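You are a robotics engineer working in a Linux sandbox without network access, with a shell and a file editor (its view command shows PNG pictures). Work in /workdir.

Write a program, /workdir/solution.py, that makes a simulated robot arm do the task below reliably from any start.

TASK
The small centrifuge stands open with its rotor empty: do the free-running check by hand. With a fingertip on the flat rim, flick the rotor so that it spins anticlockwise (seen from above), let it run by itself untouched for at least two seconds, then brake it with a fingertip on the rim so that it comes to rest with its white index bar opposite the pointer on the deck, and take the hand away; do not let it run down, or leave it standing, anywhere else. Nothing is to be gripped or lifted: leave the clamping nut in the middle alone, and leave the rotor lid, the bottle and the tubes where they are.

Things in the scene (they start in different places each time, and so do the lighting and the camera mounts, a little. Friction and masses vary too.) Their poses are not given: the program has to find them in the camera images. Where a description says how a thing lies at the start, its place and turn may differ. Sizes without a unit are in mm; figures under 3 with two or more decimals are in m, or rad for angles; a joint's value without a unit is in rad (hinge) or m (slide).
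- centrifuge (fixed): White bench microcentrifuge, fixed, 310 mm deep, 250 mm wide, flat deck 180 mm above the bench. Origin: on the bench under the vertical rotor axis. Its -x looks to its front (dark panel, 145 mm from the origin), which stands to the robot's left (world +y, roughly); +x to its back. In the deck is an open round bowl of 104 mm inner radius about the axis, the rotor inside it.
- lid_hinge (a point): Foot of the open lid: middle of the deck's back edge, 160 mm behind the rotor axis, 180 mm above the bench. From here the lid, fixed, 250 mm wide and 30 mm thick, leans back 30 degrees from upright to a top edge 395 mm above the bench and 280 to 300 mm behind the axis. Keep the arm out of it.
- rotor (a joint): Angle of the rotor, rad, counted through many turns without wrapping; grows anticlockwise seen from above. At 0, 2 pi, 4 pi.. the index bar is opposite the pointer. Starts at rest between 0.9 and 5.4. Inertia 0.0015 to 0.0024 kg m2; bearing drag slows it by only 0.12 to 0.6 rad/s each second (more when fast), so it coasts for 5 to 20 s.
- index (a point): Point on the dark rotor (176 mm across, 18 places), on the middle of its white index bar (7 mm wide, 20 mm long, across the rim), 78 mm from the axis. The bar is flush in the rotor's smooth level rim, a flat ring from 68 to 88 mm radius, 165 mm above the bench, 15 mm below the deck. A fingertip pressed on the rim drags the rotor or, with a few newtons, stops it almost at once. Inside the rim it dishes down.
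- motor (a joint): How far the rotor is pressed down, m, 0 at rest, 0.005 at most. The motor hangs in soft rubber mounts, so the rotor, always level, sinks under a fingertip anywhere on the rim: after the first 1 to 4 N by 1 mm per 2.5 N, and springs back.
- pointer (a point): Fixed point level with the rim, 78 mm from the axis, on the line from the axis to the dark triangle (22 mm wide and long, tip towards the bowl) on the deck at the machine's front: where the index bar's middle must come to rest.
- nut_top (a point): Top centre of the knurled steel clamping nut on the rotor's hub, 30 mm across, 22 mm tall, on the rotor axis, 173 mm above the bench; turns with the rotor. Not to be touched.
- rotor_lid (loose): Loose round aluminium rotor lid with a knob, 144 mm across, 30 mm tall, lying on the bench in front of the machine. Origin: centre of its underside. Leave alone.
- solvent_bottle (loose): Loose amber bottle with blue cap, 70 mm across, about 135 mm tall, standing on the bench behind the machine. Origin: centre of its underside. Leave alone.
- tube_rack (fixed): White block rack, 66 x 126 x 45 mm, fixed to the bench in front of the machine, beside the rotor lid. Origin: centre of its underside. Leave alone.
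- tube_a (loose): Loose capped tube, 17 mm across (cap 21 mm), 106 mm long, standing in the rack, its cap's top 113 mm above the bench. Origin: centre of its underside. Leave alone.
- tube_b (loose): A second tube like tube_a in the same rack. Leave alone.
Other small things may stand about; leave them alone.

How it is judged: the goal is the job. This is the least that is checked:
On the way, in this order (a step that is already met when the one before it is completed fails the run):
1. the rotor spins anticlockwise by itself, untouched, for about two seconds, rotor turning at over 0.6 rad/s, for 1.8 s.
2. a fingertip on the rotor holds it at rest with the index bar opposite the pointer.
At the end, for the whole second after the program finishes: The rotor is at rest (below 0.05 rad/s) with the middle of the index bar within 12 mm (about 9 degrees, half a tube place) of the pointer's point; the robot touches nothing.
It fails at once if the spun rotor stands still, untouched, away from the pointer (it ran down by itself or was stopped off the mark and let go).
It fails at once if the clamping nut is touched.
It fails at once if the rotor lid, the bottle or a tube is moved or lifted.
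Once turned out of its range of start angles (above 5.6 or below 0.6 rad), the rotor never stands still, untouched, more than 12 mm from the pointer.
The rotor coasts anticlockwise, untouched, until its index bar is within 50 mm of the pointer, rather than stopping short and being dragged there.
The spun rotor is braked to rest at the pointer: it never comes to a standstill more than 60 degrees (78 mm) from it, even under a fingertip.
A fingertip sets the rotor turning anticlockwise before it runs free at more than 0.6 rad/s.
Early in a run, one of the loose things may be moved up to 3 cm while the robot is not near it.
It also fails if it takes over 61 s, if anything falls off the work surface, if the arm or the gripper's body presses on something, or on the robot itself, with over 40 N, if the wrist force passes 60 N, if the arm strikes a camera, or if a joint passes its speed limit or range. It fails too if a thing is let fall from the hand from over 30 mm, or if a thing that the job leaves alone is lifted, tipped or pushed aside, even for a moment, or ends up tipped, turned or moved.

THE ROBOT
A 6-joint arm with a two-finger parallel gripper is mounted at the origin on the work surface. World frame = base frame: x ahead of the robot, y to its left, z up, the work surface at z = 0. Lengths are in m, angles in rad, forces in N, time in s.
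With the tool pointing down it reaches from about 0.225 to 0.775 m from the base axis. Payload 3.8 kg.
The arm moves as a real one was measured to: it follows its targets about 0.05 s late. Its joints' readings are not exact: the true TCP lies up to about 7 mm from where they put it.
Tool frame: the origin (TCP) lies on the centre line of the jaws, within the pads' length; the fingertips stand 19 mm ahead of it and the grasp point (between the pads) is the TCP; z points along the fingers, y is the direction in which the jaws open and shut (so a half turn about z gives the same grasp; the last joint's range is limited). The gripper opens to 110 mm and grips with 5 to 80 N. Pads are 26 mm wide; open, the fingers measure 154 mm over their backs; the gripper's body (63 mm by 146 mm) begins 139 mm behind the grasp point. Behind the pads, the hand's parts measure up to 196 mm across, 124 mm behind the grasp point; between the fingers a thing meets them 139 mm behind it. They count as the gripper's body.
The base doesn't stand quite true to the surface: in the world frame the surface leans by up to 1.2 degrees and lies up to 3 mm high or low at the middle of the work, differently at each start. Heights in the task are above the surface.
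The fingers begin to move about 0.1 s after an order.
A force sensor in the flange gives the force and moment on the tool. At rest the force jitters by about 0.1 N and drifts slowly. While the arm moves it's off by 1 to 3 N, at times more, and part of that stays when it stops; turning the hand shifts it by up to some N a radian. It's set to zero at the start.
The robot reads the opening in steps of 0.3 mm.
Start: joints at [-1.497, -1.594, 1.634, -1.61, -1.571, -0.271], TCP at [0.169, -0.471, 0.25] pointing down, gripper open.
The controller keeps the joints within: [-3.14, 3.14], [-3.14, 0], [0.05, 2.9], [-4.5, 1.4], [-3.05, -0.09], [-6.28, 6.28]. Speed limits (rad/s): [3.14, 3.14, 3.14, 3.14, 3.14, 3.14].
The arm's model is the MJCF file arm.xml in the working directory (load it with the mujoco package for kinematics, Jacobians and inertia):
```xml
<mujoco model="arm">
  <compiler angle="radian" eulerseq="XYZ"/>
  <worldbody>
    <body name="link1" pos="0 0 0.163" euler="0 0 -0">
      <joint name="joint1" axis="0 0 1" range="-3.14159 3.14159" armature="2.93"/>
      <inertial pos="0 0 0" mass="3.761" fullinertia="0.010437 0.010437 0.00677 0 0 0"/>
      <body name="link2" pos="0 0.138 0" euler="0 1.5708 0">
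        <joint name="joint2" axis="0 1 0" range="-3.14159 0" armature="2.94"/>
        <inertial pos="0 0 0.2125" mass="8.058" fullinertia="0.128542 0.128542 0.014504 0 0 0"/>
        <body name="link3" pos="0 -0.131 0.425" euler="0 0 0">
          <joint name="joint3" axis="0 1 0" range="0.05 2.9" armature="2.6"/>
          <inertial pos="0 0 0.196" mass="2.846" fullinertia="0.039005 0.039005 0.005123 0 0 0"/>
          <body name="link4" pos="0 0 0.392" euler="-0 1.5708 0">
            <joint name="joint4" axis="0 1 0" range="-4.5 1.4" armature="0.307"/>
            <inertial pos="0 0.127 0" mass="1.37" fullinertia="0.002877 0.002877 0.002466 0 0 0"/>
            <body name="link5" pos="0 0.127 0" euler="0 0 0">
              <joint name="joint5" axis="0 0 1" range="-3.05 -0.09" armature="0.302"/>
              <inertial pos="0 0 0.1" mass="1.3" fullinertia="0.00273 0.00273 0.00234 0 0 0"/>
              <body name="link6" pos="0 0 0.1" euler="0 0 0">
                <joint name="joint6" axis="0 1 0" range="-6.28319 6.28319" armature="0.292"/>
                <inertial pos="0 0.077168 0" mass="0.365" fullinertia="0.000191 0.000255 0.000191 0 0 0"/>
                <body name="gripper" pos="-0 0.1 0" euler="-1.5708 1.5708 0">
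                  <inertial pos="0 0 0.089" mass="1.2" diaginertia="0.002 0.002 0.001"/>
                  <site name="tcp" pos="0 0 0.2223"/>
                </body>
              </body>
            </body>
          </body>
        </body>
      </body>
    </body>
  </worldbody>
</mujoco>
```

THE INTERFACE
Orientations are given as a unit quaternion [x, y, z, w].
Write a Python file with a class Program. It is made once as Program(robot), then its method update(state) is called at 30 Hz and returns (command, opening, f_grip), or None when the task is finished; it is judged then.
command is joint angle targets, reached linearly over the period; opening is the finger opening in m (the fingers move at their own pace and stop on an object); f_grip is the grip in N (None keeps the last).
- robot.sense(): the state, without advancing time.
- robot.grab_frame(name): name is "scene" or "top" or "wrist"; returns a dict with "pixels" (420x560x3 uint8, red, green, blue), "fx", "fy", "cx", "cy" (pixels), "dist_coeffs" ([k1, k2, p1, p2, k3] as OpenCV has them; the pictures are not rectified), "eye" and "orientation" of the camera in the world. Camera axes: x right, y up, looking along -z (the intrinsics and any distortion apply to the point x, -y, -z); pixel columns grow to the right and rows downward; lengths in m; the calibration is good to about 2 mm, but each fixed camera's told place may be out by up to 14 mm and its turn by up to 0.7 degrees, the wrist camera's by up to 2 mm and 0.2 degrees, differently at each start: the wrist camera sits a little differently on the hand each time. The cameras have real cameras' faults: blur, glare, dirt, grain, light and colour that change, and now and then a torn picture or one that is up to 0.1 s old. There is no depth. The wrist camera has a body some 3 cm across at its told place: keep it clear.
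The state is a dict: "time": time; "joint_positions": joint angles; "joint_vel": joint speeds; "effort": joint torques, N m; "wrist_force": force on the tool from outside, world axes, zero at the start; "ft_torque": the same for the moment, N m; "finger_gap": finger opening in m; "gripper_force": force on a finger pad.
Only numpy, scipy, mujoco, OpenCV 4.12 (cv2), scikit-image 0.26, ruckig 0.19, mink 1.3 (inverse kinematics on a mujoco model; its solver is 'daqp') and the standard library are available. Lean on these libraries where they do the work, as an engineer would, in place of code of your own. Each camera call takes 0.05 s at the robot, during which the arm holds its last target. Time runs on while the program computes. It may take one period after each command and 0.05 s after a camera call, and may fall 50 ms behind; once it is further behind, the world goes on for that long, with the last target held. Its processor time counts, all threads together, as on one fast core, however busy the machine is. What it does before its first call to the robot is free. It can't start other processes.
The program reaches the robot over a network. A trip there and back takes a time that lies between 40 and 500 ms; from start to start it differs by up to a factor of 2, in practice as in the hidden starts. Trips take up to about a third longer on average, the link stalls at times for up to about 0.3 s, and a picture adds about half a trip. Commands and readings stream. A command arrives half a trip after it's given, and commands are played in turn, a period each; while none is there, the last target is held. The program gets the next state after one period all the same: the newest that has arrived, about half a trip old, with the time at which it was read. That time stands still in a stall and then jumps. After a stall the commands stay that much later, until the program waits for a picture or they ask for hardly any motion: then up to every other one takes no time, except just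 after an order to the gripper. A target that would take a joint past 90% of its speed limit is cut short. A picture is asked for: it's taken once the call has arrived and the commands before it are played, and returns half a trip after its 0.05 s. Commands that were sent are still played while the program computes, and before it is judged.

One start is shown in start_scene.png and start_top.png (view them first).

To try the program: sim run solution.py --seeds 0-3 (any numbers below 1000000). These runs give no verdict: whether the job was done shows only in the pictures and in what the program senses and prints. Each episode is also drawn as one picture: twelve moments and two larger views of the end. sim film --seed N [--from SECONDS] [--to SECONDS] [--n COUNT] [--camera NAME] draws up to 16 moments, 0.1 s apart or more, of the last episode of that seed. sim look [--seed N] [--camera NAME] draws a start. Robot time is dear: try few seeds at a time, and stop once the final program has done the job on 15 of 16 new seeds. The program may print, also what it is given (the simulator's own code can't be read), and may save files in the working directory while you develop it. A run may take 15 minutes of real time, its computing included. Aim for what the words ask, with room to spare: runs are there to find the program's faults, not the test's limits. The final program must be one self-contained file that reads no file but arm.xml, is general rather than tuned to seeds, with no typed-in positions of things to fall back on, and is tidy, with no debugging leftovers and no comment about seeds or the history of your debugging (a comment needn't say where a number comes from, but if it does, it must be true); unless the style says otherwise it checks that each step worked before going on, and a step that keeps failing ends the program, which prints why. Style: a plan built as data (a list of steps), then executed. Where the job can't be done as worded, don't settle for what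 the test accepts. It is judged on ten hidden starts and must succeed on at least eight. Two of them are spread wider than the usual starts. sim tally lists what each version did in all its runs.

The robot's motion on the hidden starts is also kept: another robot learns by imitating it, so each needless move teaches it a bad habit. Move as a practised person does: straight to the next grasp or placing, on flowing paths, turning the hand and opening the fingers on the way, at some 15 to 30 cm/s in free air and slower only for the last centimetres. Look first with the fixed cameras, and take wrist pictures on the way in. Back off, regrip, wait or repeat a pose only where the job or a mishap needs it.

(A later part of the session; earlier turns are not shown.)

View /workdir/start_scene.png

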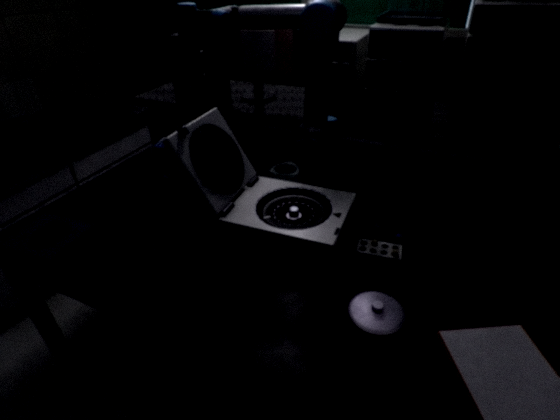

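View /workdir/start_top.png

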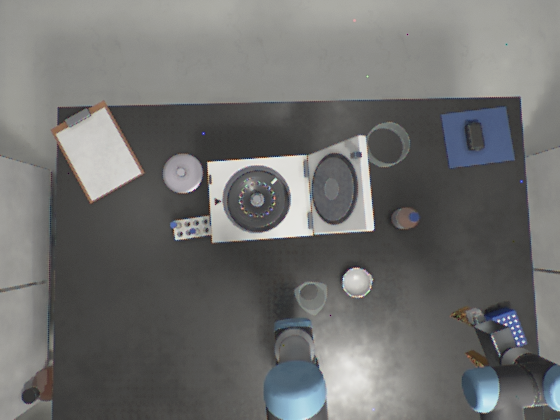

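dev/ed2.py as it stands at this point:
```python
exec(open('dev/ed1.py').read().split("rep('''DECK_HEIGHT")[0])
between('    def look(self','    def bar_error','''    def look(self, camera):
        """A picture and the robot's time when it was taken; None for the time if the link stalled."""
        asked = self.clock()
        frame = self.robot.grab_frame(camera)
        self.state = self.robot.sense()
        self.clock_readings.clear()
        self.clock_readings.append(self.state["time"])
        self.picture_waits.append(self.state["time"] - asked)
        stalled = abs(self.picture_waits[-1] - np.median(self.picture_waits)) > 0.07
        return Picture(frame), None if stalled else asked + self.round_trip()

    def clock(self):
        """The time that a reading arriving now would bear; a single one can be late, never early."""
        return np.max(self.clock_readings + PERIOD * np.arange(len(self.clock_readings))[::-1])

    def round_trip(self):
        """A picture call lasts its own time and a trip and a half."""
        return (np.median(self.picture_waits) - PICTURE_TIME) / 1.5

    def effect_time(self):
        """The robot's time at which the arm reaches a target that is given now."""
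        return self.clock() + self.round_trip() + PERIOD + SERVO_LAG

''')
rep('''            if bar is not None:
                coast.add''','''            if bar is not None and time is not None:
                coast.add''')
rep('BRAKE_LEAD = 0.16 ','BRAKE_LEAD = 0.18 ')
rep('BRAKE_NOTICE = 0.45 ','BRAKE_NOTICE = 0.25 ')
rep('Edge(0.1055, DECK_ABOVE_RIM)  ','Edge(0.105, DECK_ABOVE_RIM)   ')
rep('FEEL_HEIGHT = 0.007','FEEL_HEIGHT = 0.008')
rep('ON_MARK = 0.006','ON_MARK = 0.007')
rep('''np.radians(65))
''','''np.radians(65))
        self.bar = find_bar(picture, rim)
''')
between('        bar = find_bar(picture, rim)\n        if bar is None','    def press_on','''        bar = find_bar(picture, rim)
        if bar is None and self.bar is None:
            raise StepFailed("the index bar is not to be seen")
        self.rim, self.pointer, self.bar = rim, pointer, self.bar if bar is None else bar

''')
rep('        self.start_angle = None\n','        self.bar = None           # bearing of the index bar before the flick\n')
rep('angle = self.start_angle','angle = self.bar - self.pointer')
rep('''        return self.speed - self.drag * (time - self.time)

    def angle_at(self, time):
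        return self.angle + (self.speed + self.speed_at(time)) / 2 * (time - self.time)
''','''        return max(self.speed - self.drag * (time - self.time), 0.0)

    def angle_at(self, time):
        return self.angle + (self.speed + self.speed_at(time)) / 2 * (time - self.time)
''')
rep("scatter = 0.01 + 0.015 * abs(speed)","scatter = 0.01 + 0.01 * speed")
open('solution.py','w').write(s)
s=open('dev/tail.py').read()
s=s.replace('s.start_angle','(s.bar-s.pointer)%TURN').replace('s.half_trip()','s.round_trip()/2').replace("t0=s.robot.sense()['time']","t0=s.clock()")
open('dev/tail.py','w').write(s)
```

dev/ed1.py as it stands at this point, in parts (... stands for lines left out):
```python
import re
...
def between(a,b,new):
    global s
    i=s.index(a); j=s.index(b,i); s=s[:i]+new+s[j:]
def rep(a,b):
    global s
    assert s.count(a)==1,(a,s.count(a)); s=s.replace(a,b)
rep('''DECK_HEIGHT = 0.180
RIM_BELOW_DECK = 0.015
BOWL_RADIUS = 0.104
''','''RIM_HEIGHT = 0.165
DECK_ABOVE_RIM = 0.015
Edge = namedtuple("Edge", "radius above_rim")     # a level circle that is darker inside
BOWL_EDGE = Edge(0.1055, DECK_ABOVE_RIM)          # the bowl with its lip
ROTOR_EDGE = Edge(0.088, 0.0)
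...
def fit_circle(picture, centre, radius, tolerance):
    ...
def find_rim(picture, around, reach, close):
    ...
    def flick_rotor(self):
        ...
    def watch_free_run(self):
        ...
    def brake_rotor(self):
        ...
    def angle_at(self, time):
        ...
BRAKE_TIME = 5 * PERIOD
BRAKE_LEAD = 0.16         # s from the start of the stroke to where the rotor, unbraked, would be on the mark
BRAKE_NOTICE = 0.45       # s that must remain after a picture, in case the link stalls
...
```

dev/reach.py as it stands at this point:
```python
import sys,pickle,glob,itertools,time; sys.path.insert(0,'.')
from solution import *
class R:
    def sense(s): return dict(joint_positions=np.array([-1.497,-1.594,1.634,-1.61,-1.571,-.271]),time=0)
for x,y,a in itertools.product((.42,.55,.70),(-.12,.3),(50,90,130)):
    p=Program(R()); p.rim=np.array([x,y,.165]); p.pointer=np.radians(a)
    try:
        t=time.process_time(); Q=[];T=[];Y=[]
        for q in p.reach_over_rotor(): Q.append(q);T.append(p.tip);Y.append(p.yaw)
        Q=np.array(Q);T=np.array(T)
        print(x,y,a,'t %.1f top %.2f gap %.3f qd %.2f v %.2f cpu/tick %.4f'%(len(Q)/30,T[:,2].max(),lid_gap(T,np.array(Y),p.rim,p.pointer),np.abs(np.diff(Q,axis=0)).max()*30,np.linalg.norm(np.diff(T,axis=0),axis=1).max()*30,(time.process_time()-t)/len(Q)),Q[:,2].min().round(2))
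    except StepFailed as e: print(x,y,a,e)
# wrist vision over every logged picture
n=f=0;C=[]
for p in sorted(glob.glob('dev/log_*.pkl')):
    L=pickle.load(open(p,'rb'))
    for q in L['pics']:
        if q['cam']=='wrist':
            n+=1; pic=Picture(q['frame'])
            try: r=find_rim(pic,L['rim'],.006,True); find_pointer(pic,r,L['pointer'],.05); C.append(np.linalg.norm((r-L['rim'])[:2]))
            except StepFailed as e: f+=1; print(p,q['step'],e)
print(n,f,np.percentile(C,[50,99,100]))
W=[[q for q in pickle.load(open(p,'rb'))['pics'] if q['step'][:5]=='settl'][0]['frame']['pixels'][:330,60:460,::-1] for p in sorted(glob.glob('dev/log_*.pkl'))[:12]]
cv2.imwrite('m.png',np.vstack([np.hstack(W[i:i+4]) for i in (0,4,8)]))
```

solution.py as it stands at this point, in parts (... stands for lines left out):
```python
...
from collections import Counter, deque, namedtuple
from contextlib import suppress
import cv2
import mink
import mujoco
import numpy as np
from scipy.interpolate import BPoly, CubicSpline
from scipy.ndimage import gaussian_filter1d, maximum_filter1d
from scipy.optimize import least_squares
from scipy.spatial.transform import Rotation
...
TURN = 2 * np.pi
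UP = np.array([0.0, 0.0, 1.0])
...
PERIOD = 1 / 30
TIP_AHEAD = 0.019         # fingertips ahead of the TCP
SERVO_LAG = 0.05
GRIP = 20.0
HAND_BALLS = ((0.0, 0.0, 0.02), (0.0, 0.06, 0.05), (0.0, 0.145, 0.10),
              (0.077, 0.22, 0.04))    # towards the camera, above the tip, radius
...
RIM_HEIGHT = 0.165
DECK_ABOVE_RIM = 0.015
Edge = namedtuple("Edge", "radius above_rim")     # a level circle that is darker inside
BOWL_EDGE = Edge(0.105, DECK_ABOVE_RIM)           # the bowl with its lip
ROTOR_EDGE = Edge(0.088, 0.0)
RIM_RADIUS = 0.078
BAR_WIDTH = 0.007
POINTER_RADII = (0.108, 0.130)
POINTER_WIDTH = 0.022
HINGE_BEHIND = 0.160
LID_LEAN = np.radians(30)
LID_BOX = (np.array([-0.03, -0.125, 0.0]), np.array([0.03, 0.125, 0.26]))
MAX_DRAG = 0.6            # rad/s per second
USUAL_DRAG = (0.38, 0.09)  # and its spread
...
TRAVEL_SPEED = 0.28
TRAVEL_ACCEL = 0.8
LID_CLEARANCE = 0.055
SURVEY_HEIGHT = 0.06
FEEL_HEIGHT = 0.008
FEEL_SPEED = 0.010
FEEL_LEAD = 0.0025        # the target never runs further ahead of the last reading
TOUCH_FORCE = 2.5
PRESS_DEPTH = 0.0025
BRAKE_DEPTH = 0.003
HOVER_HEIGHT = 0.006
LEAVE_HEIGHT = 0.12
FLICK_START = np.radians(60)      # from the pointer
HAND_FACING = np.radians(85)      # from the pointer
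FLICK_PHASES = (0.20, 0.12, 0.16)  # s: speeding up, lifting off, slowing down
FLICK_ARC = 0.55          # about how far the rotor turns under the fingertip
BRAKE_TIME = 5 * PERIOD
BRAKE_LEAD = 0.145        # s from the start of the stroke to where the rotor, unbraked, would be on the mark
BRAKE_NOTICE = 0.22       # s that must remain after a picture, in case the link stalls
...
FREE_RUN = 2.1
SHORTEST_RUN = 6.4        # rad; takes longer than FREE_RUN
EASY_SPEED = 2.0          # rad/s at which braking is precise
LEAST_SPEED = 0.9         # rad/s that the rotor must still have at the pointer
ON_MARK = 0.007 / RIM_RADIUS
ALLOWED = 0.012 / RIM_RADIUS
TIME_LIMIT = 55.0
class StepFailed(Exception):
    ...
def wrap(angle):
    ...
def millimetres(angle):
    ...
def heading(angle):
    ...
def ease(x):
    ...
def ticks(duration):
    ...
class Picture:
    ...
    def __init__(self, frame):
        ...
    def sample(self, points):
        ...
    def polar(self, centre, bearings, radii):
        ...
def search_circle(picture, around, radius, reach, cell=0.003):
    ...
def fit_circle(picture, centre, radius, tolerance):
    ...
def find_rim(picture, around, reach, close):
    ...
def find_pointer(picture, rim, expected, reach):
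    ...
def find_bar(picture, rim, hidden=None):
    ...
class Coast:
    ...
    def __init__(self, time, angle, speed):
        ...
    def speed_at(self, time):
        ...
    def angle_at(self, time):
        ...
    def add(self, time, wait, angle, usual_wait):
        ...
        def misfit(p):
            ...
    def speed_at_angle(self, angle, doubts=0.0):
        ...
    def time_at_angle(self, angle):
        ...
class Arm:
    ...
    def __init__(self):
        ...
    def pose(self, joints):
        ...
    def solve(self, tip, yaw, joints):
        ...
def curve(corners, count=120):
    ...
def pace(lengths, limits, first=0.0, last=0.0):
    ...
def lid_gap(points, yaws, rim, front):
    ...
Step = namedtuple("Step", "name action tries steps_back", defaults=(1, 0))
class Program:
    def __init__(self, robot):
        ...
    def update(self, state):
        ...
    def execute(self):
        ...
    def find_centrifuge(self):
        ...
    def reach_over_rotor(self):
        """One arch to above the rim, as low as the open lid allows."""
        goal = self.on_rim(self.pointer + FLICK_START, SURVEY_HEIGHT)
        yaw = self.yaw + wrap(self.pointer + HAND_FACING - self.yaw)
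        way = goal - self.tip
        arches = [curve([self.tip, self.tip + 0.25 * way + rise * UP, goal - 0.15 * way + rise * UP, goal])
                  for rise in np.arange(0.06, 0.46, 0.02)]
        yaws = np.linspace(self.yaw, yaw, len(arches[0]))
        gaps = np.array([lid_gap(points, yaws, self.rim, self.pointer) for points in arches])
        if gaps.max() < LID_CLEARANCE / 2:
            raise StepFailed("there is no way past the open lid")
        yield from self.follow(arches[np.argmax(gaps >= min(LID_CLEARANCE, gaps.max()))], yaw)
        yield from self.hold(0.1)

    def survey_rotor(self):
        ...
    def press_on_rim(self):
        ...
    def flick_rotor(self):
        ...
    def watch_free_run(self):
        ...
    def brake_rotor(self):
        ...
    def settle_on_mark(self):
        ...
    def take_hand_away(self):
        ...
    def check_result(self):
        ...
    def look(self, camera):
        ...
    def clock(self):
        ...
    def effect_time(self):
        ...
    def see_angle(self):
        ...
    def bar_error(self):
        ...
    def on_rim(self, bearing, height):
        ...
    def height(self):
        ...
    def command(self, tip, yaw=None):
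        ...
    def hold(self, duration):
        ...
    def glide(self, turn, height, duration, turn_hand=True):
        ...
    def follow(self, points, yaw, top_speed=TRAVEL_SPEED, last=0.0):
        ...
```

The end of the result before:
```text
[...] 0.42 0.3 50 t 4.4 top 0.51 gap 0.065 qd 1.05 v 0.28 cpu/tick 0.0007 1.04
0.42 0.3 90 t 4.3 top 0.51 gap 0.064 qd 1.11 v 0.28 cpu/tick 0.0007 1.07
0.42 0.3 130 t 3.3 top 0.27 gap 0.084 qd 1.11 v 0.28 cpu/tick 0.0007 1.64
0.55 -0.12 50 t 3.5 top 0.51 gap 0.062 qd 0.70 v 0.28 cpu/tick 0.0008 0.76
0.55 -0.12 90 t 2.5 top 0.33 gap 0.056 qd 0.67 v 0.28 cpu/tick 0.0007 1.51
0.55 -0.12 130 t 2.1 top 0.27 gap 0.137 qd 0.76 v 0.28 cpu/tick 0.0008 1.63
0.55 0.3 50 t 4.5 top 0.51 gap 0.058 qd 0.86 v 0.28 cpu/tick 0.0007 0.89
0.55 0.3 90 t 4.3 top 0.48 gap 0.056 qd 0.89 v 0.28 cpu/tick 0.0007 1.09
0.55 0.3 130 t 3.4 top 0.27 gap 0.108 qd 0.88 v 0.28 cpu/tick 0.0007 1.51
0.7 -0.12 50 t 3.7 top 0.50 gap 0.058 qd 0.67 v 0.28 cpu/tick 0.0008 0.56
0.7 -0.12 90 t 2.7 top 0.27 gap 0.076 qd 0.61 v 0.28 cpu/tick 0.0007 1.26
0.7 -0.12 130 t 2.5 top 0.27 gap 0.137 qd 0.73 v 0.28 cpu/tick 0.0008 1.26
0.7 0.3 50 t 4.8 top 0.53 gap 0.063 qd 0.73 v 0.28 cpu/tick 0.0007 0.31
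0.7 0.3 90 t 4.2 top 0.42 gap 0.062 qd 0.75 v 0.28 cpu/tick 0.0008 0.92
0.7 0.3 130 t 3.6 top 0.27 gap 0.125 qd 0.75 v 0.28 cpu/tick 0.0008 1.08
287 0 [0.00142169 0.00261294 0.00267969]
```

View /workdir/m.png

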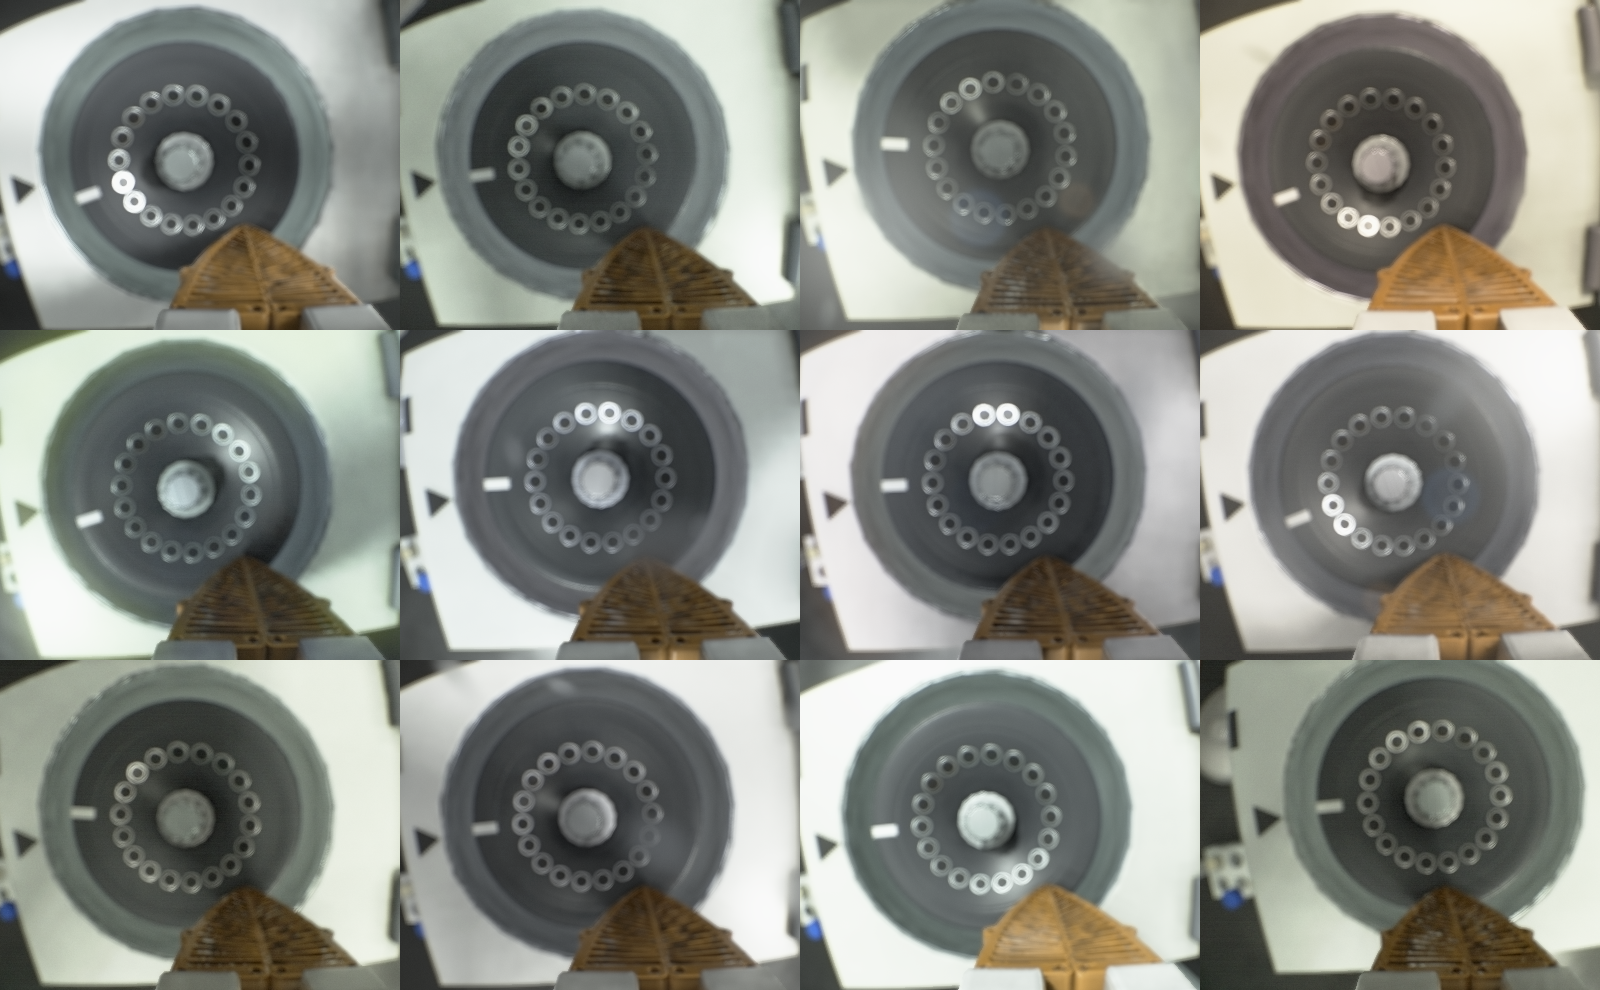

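```bash
cd /workdir; cat > dev/ed5.py <<'E'
exec(open('dev/ed1.py').read().split("rep('''DECK_HEIGHT")[0])
between('        arches = [','        yaws = np.linspace(self.yaw, yaw, len(arches','''        arches = [curve([self.tip, self.tip + lead * way + rise * UP, goal - 0.15 * way + rise * UP, goal])
                  for rise in np.arange(0.06, 0.48, 0.03) for lead in (0.25, 0.0, -0.25)]
''')
rep('gaps.max() < LID_CLEARANCE / 2','gaps.max() < 0.015')
rep('min(LID_CLEARANCE, gaps.max())','min(LID_CLEARANCE, gaps.max() - 0.002)')
open('solution.py','w').write(s)
E
python dev/ed5.py; sed -i 's/(.42,.55,.70),(-.12,.3)/(.42,.46,.70),(-.12,-.06,.3)/; /^# wrist/,$d' dev/reach.py; python dev/reach.py; cat solution.py
```

```text
0.42 -0.12 50 there is no way past the open lid
0.42 -0.12 90 t 2.7 top 0.39 gap 0.031 qd 0.81 v 0.28 cpu/tick 0.0007 1.31
0.42 -0.12 130 t 1.9 top 0.27 gap 0.125 qd 0.96 v 0.28 cpu/tick 0.0007 1.63
0.42 -0.06 50 t 3.5 top 0.50 gap 0.057 qd 0.72 v 0.28 cpu/tick 0.0007 0.97
0.42 -0.06 90 t 3.2 top 0.48 gap 0.057 qd 0.71 v 0.28 cpu/tick 0.0006 1.07
0.42 -0.06 130 t 2.1 top 0.27 gap 0.117 qd 0.85 v 0.28 cpu/tick 0.0005 1.64
0.42 0.3 50 t 4.4 top 0.52 gap 0.072 qd 1.05 v 0.28 cpu/tick 0.0007 1.0
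0.42 0.3 90 t 4.3 top 0.52 gap 0.071 qd 1.11 v 0.28 cpu/tick 0.0007 1.03
0.42 0.3 130 t 3.3 top 0.27 gap 0.084 qd 1.11 v 0.28 cpu/tick 0.0007 1.64
0.46 -0.12 50 t 3.4 top 0.50 gap 0.039 qd 0.73 v 0.28 cpu/tick 0.0006 0.91
0.46 -0.12 90 t 2.7 top 0.41 gap 0.060 qd 0.69 v 0.28 cpu/tick 0.0005 1.29
0.46 -0.12 130 t 1.9 top 0.27 gap 0.134 qd 0.86 v 0.28 cpu/tick 0.0005 1.63
0.46 -0.06 50 t 3.5 top 0.50 gap 0.058 qd 0.71 v 0.28 cpu/tick 0.0004 0.95
0.46 -0.06 90 t 3.0 top 0.43 gap 0.059 qd 0.71 v 0.28 cpu/tick 0.0004 1.24
0.46 -0.06 130 t 2.1 top 0.27 gap 0.126 qd 0.78 v 0.28 cpu/tick 0.0005 1.63
0.46 0.3 50 t 4.5 top 0.52 gap 0.070 qd 0.98 v 0.28 cpu/tick 0.0006 0.97
0.46 0.3 90 t 4.3 top 0.52 gap 0.073 qd 1.03 v 0.28 cpu/tick 0.0007 1.0
0.46 0.3 130 t 3.3 top 0.27 gap 0.092 qd 1.02 v 0.28 cpu/tick 0.0005 1.64
0.7 -0.12 50 t 3.7 top 0.50 gap 0.058 qd 0.67 v 0.28 cpu/tick 0.0005 0.56
0.7 -0.12 90 t 2.7 top 0.27 gap 0.076 qd 0.61 v 0.28 cpu/tick 0.0007 1.26
0.7 -0.12 130 t 2.5 top 0.27 gap 0.137 qd 0.73 v 0.28 cpu/tick 0.0007 1.26
0.7 -0.06 50 t 3.8 top 0.50 gap 0.057 qd 0.62 v 0.28 cpu/tick 0.0007 0.62
0.7 -0.06 90 t 2.8 top 0.27 gap 0.062 qd 0.63 v 0.28 cpu/tick 0.0007 1.27
0.7 -0.06 130 t 2.7 top 0.27 gap 0.137 qd 0.68 v 0.28 cpu/tick 0.0007 1.29
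0.7 0.3 50 t 4.8 top 0.52 gap 0.056 qd 0.73 v 0.28 cpu/tick 0.0007 0.37
0.7 0.3 90 t 4.2 top 0.43 gap 0.065 qd 0.75 v 0.28 cpu/tick 0.0006 0.91
0.7 0.3 130 t 3.6 top 0.27 gap 0.125 qd 0.75 v 0.28 cpu/tick 0.0007 1.08
"""Free-running check of a centrifuge rotor: flick it, watch it coast, brake it at the pointer.

The shut fingers serve as one fingertip. It works on the robot's side of the rim, a quarter
turn from the pointer, with the hand turned so that the wrist camera looks down on the rotor.
Bearings are angles about the rotor axis in the world frame; the rotor angle is counted from
the pointer. Both grow anticlockwise.
"""
from collections import Counter, deque, namedtuple
from contextlib import suppress

import cv2
import mink
import mujoco
import numpy as np
from scipy.interpolate import BPoly, CubicSpline
from scipy.ndimage import gaussian_filter1d, maximum_filter1d
from scipy.optimize import least_squares
from scipy.spatial.transform import Rotation

cv2.setNumThreads(1)

TURN = 2 * np.pi
UP = np.array([0.0, 0.0, 1.0])

# The robot.
PERIOD = 1 / 30
TIP_AHEAD = 0.019         # fingertips ahead of the TCP
SERVO_LAG = 0.05
GRIP = 20.0
HAND_BALLS = ((0.0, 0.0, 0.02), (0.0, 0.06, 0.05), (0.0, 0.145, 0.10),
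              (0.077, 0.22, 0.04))    # towards the camera, above the tip, radius

# The centrifuge.
RIM_HEIGHT = 0.165
DECK_ABOVE_RIM = 0.015
Edge = namedtuple("Edge", "radius above_rim")     # a level circle that is darker inside
BOWL_EDGE = Edge(0.105, DECK_ABOVE_RIM)           # the bowl with its lip
ROTOR_EDGE = Edge(0.088, 0.0)
RIM_RADIUS = 0.078
BAR_WIDTH = 0.007
POINTER_RADII = (0.108, 0.130)
POINTER_WIDTH = 0.022
HINGE_BEHIND = 0.160
LID_LEAN = np.radians(30)
LID_BOX = (np.array([-0.03, -0.125, 0.0]), np.array([0.03, 0.125, 0.26]))
MAX_DRAG = 0.6            # rad/s per second
USUAL_DRAG = (0.38, 0.09)  # and its spread

# The motions; heights are the fingertip's, above the rim.
TRAVEL_SPEED = 0.28
TRAVEL_ACCEL = 0.8
LID_CLEARANCE = 0.055
SURVEY_HEIGHT = 0.06
FEEL_HEIGHT = 0.008
FEEL_SPEED = 0.010
FEEL_LEAD = 0.0025        # the target never runs further ahead of the last reading
TOUCH_FORCE = 2.5
PRESS_DEPTH = 0.0025
BRAKE_DEPTH = 0.003
HOVER_HEIGHT = 0.006
LEAVE_HEIGHT = 0.12
FLICK_START = np.radians(60)      # from the pointer
HAND_FACING = np.radians(85)      # from the pointer
FLICK_PHASES = (0.20, 0.12, 0.16)  # s: speeding up, lifting off, slowing down
FLICK_ARC = 0.55          # about how far the rotor turns under the fingertip
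BRAKE_TIME = 5 * PERIOD
BRAKE_LEAD = 0.145        # s from the start of the stroke to where the rotor, unbraked, would be on the mark
BRAKE_NOTICE = 0.22       # s that must remain after a picture, in case the link stalls

# The check.
FREE_RUN = 2.1
SHORTEST_RUN = 6.4        # rad; takes longer than FREE_RUN
EASY_SPEED = 2.0          # rad/s at which braking is precise
LEAST_SPEED = 0.9         # rad/s that the rotor must still have at the pointer
ON_MARK = 0.007 / RIM_RADIUS
ALLOWED = 0.012 / RIM_RADIUS
TIME_LIMIT = 55.0


class StepFailed(Exception):
    """A step did not work; the message says why."""


def wrap(angle):
    return (angle + np.pi) % TURN - np.pi


def millimetres(angle):
    """A rotor angle as a distance along the rim, for printing."""
    return f"{1000 * RIM_RADIUS * angle:+.1f} mm"


def heading(angle):
    """Level unit vectors at the given bearings."""
    return np.stack([np.cos(angle), np.sin(angle), np.zeros_like(angle)], axis=-1)


def ease(x):
    x = np.clip(x, 0.0, 1.0)
    return x * x * (3 - 2 * x)


def ticks(duration):
    """The times of the commands that fill a motion of this duration."""
    return np.arange(1, int(np.ceil(duration / PERIOD - 1e-6)) + 1) * PERIOD


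# ---------------------------------------------------------------- seeing

class Picture:
    """A camera frame whose brightness can be read at world points."""

    def __init__(self, frame):
        self.frame = frame
        self.gray = cv2.cvtColor(frame["pixels"], cv2.COLOR_RGB2GRAY).astype(np.float32)
        self.eye = np.asarray(frame["eye"], float)
        self.axes = Rotation.from_quat(frame["orientation"]).as_matrix() * [1, -1, -1]

    def sample(self, points):
        """Brightness at a 2-D array of points; NaN outside the picture."""
        f = self.frame
        k1, k2, p1, p2, k3 = f["dist_coeffs"]
        local = (points - self.eye) @ self.axes
        x, y = local[..., 0] / local[..., 2], local[..., 1] / local[..., 2]
        r2 = x * x + y * y
        gain = 1 + r2 * (k1 + r2 * (k2 + r2 * k3))
        u = f["cx"] + f["fx"] * (x * gain + 2 * p1 * x * y + p2 * (r2 + 2 * x * x))
        v = f["cy"] + f["fy"] * (y * gain + 2 * p2 * x * y + p1 * (r2 + 2 * y * y))
        return cv2.remap(self.gray, u.astype(np.float32), v.astype(np.float32),
                         cv2.INTER_LINEAR, borderValue=np.nan)

    def polar(self, centre, bearings, radii):
        """Brightness on level rings: a row for each bearing, a column for each radius."""
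        return self.sample(centre + heading(bearings)[:, None] * radii[:, None])


def search_circle(picture, around, radius, reach, cell=0.003):
    """Rough centre of the best dark circle of this radius, level with and within reach of a point."""
    ring = radius / cell
    pad = int(ring) + 3
    n = int(reach / cell) + pad
    points = around + cell * np.stack([*np.mgrid[-n:n + 1, -n:n + 1], np.zeros((2 * n + 1,) * 2)], axis=-1)
    plan = cv2.GaussianBlur(picture.sample(points), (5, 5), 1.0)
    slopes = np.nan_to_num(np.gradient(plan))
    slopes /= np.hypot(*slopes) + 2.0
    offsets = np.mgrid[-pad:pad + 1, -pad:pad + 1]
    distance = np.maximum(np.hypot(*offsets), 1)
    weight = np.exp(-0.5 * (distance - ring) ** 2) / distance
    votes = sum(cv2.filter2D(s, -1, o * weight) for s, o in zip(slopes, offsets))
    inner = np.s_[pad:-pad, pad:-pad]
    return points[inner].reshape(-1, 3)[np.argmax(votes[inner])]


def fit_circle(picture, centre, radius, tolerance):
    """Refined centre and radius of a dark circle in the level plane of centre, or None."""
    bearings = np.linspace(0, TURN, 120, endpoint=False)
    for span in (0.010, 0.006):
        radii = radius + np.arange(-span, span, 0.0005)
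        rise = gaussian_filter1d(picture.polar(centre, bearings, radii), 2.0, axis=1, order=1)
        seen = np.isfinite(rise).all(axis=1)
        if seen.mean() < 0.5:
            return None
        rise = rise[seen]
        # The bowl's wall can be bright too, so of the strong rises the outermost counts.
        strong = (rise >= 0.5 * rise.max(axis=1, keepdims=True)) & (rise >= maximum_filter1d(rise, 5, axis=1))
        edge = centre + heading(bearings[seen]) * np.where(strong, radii, 0).max(axis=1, keepdims=True)
        fit = least_squares(lambda p: np.hypot(*(edge[:, :2] - p[:2]).T) - p[2],
                            [*centre[:2], radius], loss="cauchy", f_scale=tolerance / 2)
        centre, radius = np.array([*fit.x[:2], centre[2]]), fit.x[2]
    return (centre, radius) if np.sum(np.abs(fit.fun) < tolerance) > 0.55 * len(bearings) else None


def find_rim(picture, around, reach, close):
    """Centre of the rim's plane. A close view gives its height too, from the apparent size."""
    for edge in (BOWL_EDGE, ROTOR_EDGE):
        rough = search_circle(picture, around + edge.above_rim * UP, edge.radius, reach)
        circle = fit_circle(picture, rough, edge.radius, 0.0015 if close else 0.004)
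        if circle is not None and abs(circle[1] / edge.radius - 1) < (0.06 if close else 0.12):
            centre, radius = circle
            if close:
                centre = picture.eye + (centre - picture.eye) * edge.radius / radius
            return centre - edge.above_rim * UP
    raise StepFailed("neither the bowl's edge nor the rotor's is to be seen")


def find_pointer(picture, rim, expected, reach):
    """Bearing of the dark triangle on the deck, within reach of the expected bearing."""
    step = np.radians(0.25)
    tip, base = POINTER_RADII
    radii = np.arange(tip + 0.002, base + 0.004, 0.001)
    across = np.arange(-40, 41) * step
    half_width = POINTER_WIDTH / 2 * (radii - tip) / (base - tip) * (radii <= base)
    shape = cv2.GaussianBlur((np.abs(across)[:, None] * radii > half_width).astype(np.float32), (0, 0), 1.5)
    n = int(reach / step) + 40
    bearings = expected + np.arange(-n, n + 1) * step
    strip = picture.polar(rim + DECK_ABOVE_RIM * UP, bearings, radii)
    strip = np.nan_to_num(strip, nan=np.nanmedian(strip))
    match = cv2.matchTemplate(strip, shape, cv2.TM_CCOEFF_NORMED)[:, 0]
    if match.max() < 0.55:
        raise StepFailed("the pointer is not to be seen")
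    return bearings[40 + np.argmax(match)]


def find_bar(picture, rim, hidden=None):
    """Bearing of the white index bar, or None if no stripe across the rim clearly outshines its sides.

    hidden is the bearing at which the fingers cover the rim."""
    bearings = np.linspace(0, TURN, 720, endpoint=False)
    radii = RIM_RADIUS + np.linspace(-0.006, 0.006, 12)
    ring = gaussian_filter1d(picture.polar(rim, bearings, radii), 2.5, axis=0, mode="wrap")
    bands = ring.reshape(len(ring), 3, -1).mean(axis=2)
    side = round(1.5 * BAR_WIDTH / RIM_RADIUS / bearings[1])
    sides = np.maximum(np.roll(bands, side, axis=0), np.roll(bands, -side, axis=0))
    contrast = np.nan_to_num((bands - sides).min(axis=1))
    if hidden is not None:
        contrast[np.abs(wrap(bearings - hidden)) < 0.4] = 0
    best = np.argmax(contrast)
    offsets = wrap(bearings - bearings[best])
    near = np.abs(offsets) < 0.15
    if contrast[best] < max(15.0, 1.5 * contrast[~near].max()):
        return None
    weight = np.maximum(contrast - 0.5 * contrast[best], 0) * near
    return bearings[best] + weight @ offsets / weight.sum()


# ---------------------------------------------------------------- the coasting rotor

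class Coast:
    """The rotor's free run, fitted as an evenly slowing turn to its recent sightings."""

    def __init__(self, time, angle, speed):
        self.released = self.time = time
        self.angle, self.speed = angle, speed
        self.drag, self.drag_doubt = USUAL_DRAG
        self.sightings = []       # when the picture was asked for, how long it took, the angle

    def speed_at(self, time):
        return max(self.speed - self.drag * (time - self.time), 0.0)

    def angle_at(self, time):
        return self.angle + (self.speed + self.speed_at(time)) / 2 * (time - self.time)

    def add(self, time, wait, angle, usual_wait):
        """Refit with one more sighting. Pictures held up by the link cannot be dated and are left out."""
        guess = np.array([self.angle_at(time), self.speed_at(time), self.drag])
        self.sightings.append((time, wait, guess[0] + wrap(angle - guess[0])))
        times, waits, angles = np.array(self.sightings).T
        usable = (np.abs(waits - usual_wait) < 0.06) & (times > time - 4.0)
        count = usable.sum()
        dt = (times + (waits - usual_wait) / 2 - time)[usable]
        scatter = 0.01 + 0.005 * guess[1]
        rows = np.vstack([np.column_stack([np.ones(count), dt, -dt * dt / 2]) / scatter,
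                          np.diag([1.0, 1.0, 1 / USUAL_DRAG[1]])])
        wanted = np.append(angles[usable] / scatter, [*guess[:2], USUAL_DRAG[0] / USUAL_DRAG[1]])

        def misfit(p):
            # An old picture shows the bar behind its place, so that side is forgiven sooner.
            errors = rows @ p - wanted
            seen = errors[:count]
            give = np.where(seen > 0, 1.4, 4.0)
            return np.append(np.sign(seen) * give * np.sqrt(np.log1p((seen / give) ** 2)), errors[count:])

        rough = least_squares(lambda p: rows @ p - wanted, guess, loss="soft_l1").x
        self.angle, self.speed, self.drag = least_squares(misfit, rough).x
        self.time = time
        self.drag_doubt = np.sqrt(np.linalg.inv(rows.T @ rows)[2, 2])

    def speed_at_angle(self, angle, doubts=0.0):
        """Speed on reaching the angle, if the drag is so many deviations worse; 0 if it stops."""
        drag = self.drag + doubts * self.drag_doubt
        return np.sqrt(max(self.speed ** 2 - 2 * drag * (angle - self.angle), 0.0))

    def time_at_angle(self, angle):
        return self.time + 2 * (angle - self.angle) / (self.speed + self.speed_at_angle(angle))


# ---------------------------------------------------------------- moving

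class Arm:
    """Kinematics of the fingertip, with the hand pointing down and its x axis at a yaw."""

    def __init__(self):
        self.model = mujoco.MjModel.from_xml_path("arm.xml")
        self.data = mujoco.MjData(self.model)
        self.configuration = mink.Configuration(self.model)
        self.task = mink.FrameTask("tcp", "site", position_cost=1.0, orientation_cost=1.0)

    def pose(self, joints):
        self.data.qpos[:] = joints
        mujoco.mj_kinematics(self.model, self.data)
        axes = self.data.site_xmat[0].reshape(3, 3)
        return self.data.site_xpos[0] + TIP_AHEAD * axes[:, 2], np.arctan2(axes[1, 0], axes[0, 0])

    def solve(self, tip, yaw, joints):
        x = heading(yaw)
        turn = mink.SO3.from_matrix(np.column_stack([x, np.cross(-UP, x), -UP]))
        self.task.set_target(mink.SE3.from_rotation_and_translation(turn, tip + TIP_AHEAD * UP))
< truncated lines 325-335 >
...Bezier curve of these corners."""
    return BPoly(np.array(corners)[:, None], [0, 1])(np.linspace(0, 1, count))


def pace(lengths, limits, first=0.0, last=0.0):
    """Times at which to pass the given path lengths, within speed limits and TRAVEL_ACCEL."""
    speeds = np.array(limits, float)
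    speeds[0], speeds[-1] = first, last
    gain = 2 * TRAVEL_ACCEL * np.abs(lengths[:, None] - lengths)
    speeds = np.sqrt((speeds ** 2 + gain).min(axis=1))
    return np.append(0, np.cumsum(2 * np.diff(lengths) / (speeds[1:] + speeds[:-1])))


def lid_gap(points, yaws, rim, front):
    """Least distance from the hand to the open lid while the fingertip follows the points."""
    back = -heading(front)
    along = np.sin(LID_LEAN) * back + np.cos(LID_LEAN) * UP
    across = np.cross(UP, back)
    axes = np.column_stack([np.cross(across, along), across, along])
    hinge = rim + DECK_ABOVE_RIM * UP + HINGE_BEHIND * back
    gaps = []
    for out, up, radius in HAND_BALLS:
        local = (points - out * heading(yaws) + up * UP - hinge) @ axes
        gaps.append(np.linalg.norm(local - np.clip(local, *LID_BOX), axis=1).min() - radius)
    return min(gaps)


# ---------------------------------------------------------------- the job

Step = namedtuple("Step", "name action tries steps_back", defaults=(1, 0))


class Program:
    def __init__(self, robot):
        self.robot = robot
        self.arm = Arm()
        self.plan = [
            Step("find the centrifuge", self.find_centrifuge, tries=5),
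            Step("reach over the rotor", self.reach_over_rotor),
            Step("survey the rotor", self.survey_rotor, tries=6),
            Step("press on the rim", self.press_on_rim),
            Step("flick the rotor", self.flick_rotor),
            Step("watch the free run", self.watch_free_run, tries=3, steps_back=1),
            Step("brake at the pointer", self.brake_rotor),
            Step("settle on the mark", self.settle_on_mark, tries=5),
            Step("take the hand away", self.take_hand_away),
            Step("check the result", self.check_result, tries=3),
        ]
        self.state = robot.sense()
        self.joints = np.array(self.state["joint_positions"])   # as last commanded
        self.tip, self.yaw = self.arm.pose(self.joints)         # likewise
        self.clock_readings = deque(maxlen=15)
        self.picture_waits = []
        self.rim = None           # centre of the rim's plane
        self.pointer = None       # bearing of the pointer
        self.bearing = None       # bearing of the fingertip
        self.bar = None           # bearing of the index bar before the flick
        self.landmarks = None     # rim and pointer as the wrist camera last saw them
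        self.coast = None
        self.stop_time = None
        self.free_force = None    # upward wrist force with the fingertip clear of the rim
        self.commands = self.execute()

    def update(self, state):
        self.state = state
        self.clock_readings.append(state["time"])
        joints = next(self.commands, None)
        return None if joints is None else (joints, 0.0, GRIP)

    def execute(self):
        """Run the plan, yielding one joint target per period."""
        index, failures = 0, Counter()
        while index < len(self.plan):
            step = self.plan[index]
            try:
                yield from step.action() or ()
                index += 1
            except StepFailed as reason:
                failures[index] += 1
                print(f"{step.name}, try {failures[index]} of {step.tries}: {reason}")
                if failures[index] == step.tries or self.clock() > TIME_LIMIT:
                    print(f"Stopped: could not {step.name}.")
                    if self.bearing is not None and self.height() < LEAVE_HEIGHT / 2:
                        yield from self.take_hand_away()
                    return
                index -= step.steps_back

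    # ------------------------------------------------------------ steps

    def find_centrifuge(self):
        picture = self.look("top")
        rim = find_rim(picture, np.append(picture.eye[:2], RIM_HEIGHT), 0.36, close=False)
        self.rim, self.pointer = rim, find_pointer(picture, rim, np.pi / 2, np.radians(65))
        self.bar = find_bar(picture, rim)

    def reach_over_rotor(self):
        """One arch to above the rim, as low as the open lid allows."""
        goal = self.on_rim(self.pointer + FLICK_START, SURVEY_HEIGHT)
        yaw = self.yaw + wrap(self.pointer + HAND_FACING - self.yaw)
        way = goal - self.tip
        arches = [curve([self.tip, self.tip + lead * way + rise * UP, goal - 0.15 * way + rise * UP, goal])
                  for rise in np.arange(0.06, 0.48, 0.03) for lead in (0.25, 0.0, -0.25)]
        yaws = np.linspace(self.yaw, yaw, len(arches[0]))
        gaps = np.array([lid_gap(points, yaws, self.rim, self.pointer) for points in arches])
        if gaps.max() < 0.015:
            raise StepFailed("there is no way past the open lid")
        yield from self.follow(arches[np.argmax(gaps >= min(LID_CLEARANCE, gaps.max() - 0.002))], yaw)
        yield from self.hold(0.1)

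    def survey_rotor(self):
        """Place the rim, the pointer and the index bar relative to the hand."""
        picture = self.look("wrist")
        rim = find_rim(picture, self.rim, 0.05, close=True)
        pointer = find_pointer(picture, rim, self.pointer, np.radians(12))
        bar = find_bar(picture, rim)
        if bar is None and self.bar is None:
            raise StepFailed("the index bar is not to be seen")
        self.rim, self.pointer, self.bar = rim, pointer, self.bar if bar is None else bar
        self.landmarks = rim.copy(), pointer

    def press_on_rim(self):
        """Come down until the rim is felt, which gives its true height."""
        self.bearing = self.pointer + FLICK_START
        goal = self.on_rim(self.bearing, FEEL_HEIGHT)
        points = curve([self.tip, (self.tip + goal) / 2, goal + 0.025 * UP, goal])
        yield from self.follow(points, self.yaw, top_speed=0.15, last=FEEL_SPEED)
        levels, forces = [], []
        while len(forces) < 3 or min(forces[-2:]) - np.median(forces[-20:]) < TOUCH_FORCE:
            if self.height() < -0.015 or self.state["time"] > TIME_LIMIT:
                raise StepFailed("the rim is not where it was seen")
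            levels.append(self.arm.pose(self.state["joint_positions"])[0][2])
            forces.append(self.state["wrist_force"][2])
            fall = np.clip(self.tip[2] - (levels[-1] - FEEL_LEAD), 0, FEEL_SPEED * PERIOD)
            yield self.command(self.tip - fall * UP)
        untouched = np.array(forces) < np.median(forces[-20:]) + 1.0
        self.rim[2] = np.array(levels)[untouched][-1]

    def flick_rotor(self):
        """Sweep along the rim and lift off, fast enough for a free run that ends at the pointer.

        A second flick lands on the move, so that it never stops the rotor."""
        speeding, lifting, slowing = FLICK_PHASES
        angle = self.bar - self.pointer
        if self.coast is not None:
            yield from self.glide(self.pointer + FLICK_START - self.bearing, HOVER_HEIGHT, 0.4, turn_hand=False)
            angle = self.coast.angle_at(self.effect_time())
        angle += FLICK_ARC
        run = SHORTEST_RUN + (-angle - SHORTEST_RUN) % TURN
        speed = np.sqrt(2 * MAX_DRAG * run + LEAST_SPEED ** 2)
        times = ticks(sum(FLICK_PHASES))
        middles = times - PERIOD / 2
        speeds = speed * (ease(middles / speeding) - ease((middles - speeding - lifting) / slowing))
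        heights = (self.height() - (self.height() + PRESS_DEPTH) * ease(times / (0.8 * speeding))
                   + (PRESS_DEPTH + HOVER_HEIGHT) * ease((times - speeding) / (lifting + 0.04)))
        self.coast = Coast(self.effect_time() + speeding + lifting / 2, angle, speed)
        for turn, height in zip(speeds * PERIOD, heights):
            self.bearing += turn
            yield self.command(self.on_rim(self.bearing, height))

    def watch_free_run(self):
        """Follow the bar until the pass of the pointer on which to brake is close."""
        coast = self.coast
        while self.state["time"] < TIME_LIMIT:
            asked, seen = self.clock(), self.see_angle()
            usual_wait = np.median(self.picture_waits)
            if seen is not None:
                coast.add(asked, self.picture_waits[-1], seen, usual_wait)
            yield self.joints
            now = self.effect_time()
            if now - coast.time > 3.0:
                raise StepFailed("the index bar is not to be seen")
            if len(coast.sightings) < 4:
                continue
            earliest = max(now - 0.1, coast.released + FREE_RUN)
            angle = TURN * np.ceil(coast.angle_at(earliest) / TURN)
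            arrival = coast.speed_at_angle(angle)
            if arrival < 0.4 and coast.speed < 1.5 or coast.speed_at(coast.released + FREE_RUN) < 0.7:
                raise StepFailed("the rotor turns too slowly for its free run to the pointer")
            left = coast.time_at_angle(angle) - now
            awkward = arrival > EASY_SPEED or left < BRAKE_TIME / 2
            if awkward and coast.speed_at_angle(angle + TURN, doubts=2.0) > LEAST_SPEED:
                continue
            if left < BRAKE_NOTICE + usual_wait:
                self.stop_time = now + left
                print(f"Free run of {self.stop_time - coast.released:.1f} s, down to {arrival:.1f} rad/s.")
                return
        raise StepFailed("the time ran out")

    def brake_rotor(self):
        """Bring the fingertip down so that it stops the bar at the pointer."""
        self.free_force = self.state["wrist_force"][2]
        begin = self.stop_time - BRAKE_LEAD
        while self.effect_time() < begin:
            yield self.joints
        begun = min(self.effect_time() - begin, 2 * PERIOD)
        for time in begun + np.append(0, ticks(BRAKE_TIME)):
            height = HOVER_HEIGHT - (HOVER_HEIGHT + BRAKE_DEPTH) * ease(time / BRAKE_TIME)
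            yield self.command(self.on_rim(self.bearing, height))
        yield from self.hold(0.25)

    def settle_on_mark(self):
        """With the fingertip still down, see where the bar stands and ease it onto the mark."""
        error = self.bar_error()
        if self.state["wrist_force"][2] - self.free_force < 0.6 * TOUCH_FORCE:
            yield from self.glide(0.0, self.height() - 0.001, 0.1)
            yield from self.hold(0.1)
            raise StepFailed("the fingertip does not press on the rim")
        print(f"Held {millimetres(error)} from the pointer.")
        if abs(error) > ON_MARK:
            yield from self.glide(-error, self.height(), 0.3 + abs(error))
            yield from self.hold(0.15)
            error = self.bar_error()
        if abs(error) > ON_MARK:
            raise StepFailed(f"the bar stands {millimetres(error)} from the pointer")

    def take_hand_away(self):
        """Straight up, gently until clear of the rim so as not to nudge the rotor."""
        while self.height() < 0.0015:
            yield self.command(self.tip + FEEL_SPEED * PERIOD * UP)
        points = np.linspace(self.tip, self.tip + (LEAVE_HEIGHT - self.height()) * UP, 120)
        yield from self.follow(points, self.yaw, top_speed=0.2)

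    def check_result(self):
        error = self.bar_error()
        if abs(error) > ALLOWED:
            raise StepFailed(f"the bar stands {millimetres(error)} from the pointer")
        print(f"Done: the bar rests {millimetres(error)} from the pointer.")

    # ------------------------------------------------------------ senses and clocks

    def look(self, camera):
        asked = self.clock()
        frame = self.robot.grab_frame(camera)
        self.state = self.robot.sense()
        self.clock_readings.clear()
        self.clock_readings.append(self.state["time"])
        self.picture_waits.append(self.state["time"] - asked)
        return Picture(frame)

    def clock(self):
        """The time that a reading arriving now would bear; a single one can be late, never early."""
        return np.max(self.clock_readings + PERIOD * np.arange(len(self.clock_readings))[::-1])

    def effect_time(self):
        """When a picture would have to be asked for to show the arm at a target given now.

        Calls for pictures and commands cross the same link, so its delay drops out."""
        return self.clock() + PERIOD + SERVO_LAG

    def see_angle(self):
        """The rotor angle in a new wrist picture, against the bowl and pointer in it if they show; or None."""
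        picture = self.look("wrist")
        with suppress(StepFailed):
            rim = find_rim(picture, self.rim, 0.006, close=True)
            if np.linalg.norm((rim - self.rim)[:2]) < 0.005:
                self.landmarks = rim, find_pointer(picture, rim, self.pointer, np.radians(3))
        rim, pointer = self.landmarks
        bar = find_bar(picture, rim, hidden=self.bearing)
        return None if bar is None else wrap(bar - pointer)

    def bar_error(self):
        angle = self.see_angle()
        if angle is None or abs(angle) > np.radians(70):
            raise StepFailed("the index bar is not to be seen near the pointer")
        return angle

    # ------------------------------------------------------------ motions

    def on_rim(self, bearing, height):
        return self.rim + RIM_RADIUS * heading(bearing) + height * UP

    def height(self):
        return self.tip[2] - self.rim[2]

    def command(self, tip, yaw=None):
        self.tip, self.yaw = tip, self.yaw if yaw is None else yaw
        self.joints = self.arm.solve(self.tip, self.yaw, self.joints)
        return self.joints

    def hold(self, duration):
        for _ in ticks(duration):
            yield self.joints

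    def glide(self, turn, height, duration, turn_hand=True):
        """Move the fingertip about the rotor axis and to a height."""
        bearing, yaw, start = self.bearing, self.yaw, self.height()
        for share in ease(ticks(duration) / duration):
            self.bearing = bearing + share * turn
            tip = self.on_rim(self.bearing, start + share * (height - start))
            yield self.command(tip, yaw + share * turn if turn_hand else yaw)

    def follow(self, points, yaw, top_speed=TRAVEL_SPEED, last=0.0):
        """Move the fingertip along the points, turning the hand to the yaw on the way."""
        lengths = np.append(0, np.cumsum(np.linalg.norm(np.diff(points, axis=0), axis=1)))
        times = pace(lengths, np.broadcast_to(top_speed, lengths.shape), last=last)
        poses = np.column_stack([points, np.linspace(self.yaw, yaw, len(points))])
        covered = CubicSpline(times, lengths, bc_type=((1, 0.0), (1, last)))(np.minimum(ticks(times[-1]), times[-1]))
        for pose in CubicSpline(lengths, poses)(covered):
            yield self.command(pose[:3], pose[3])
```

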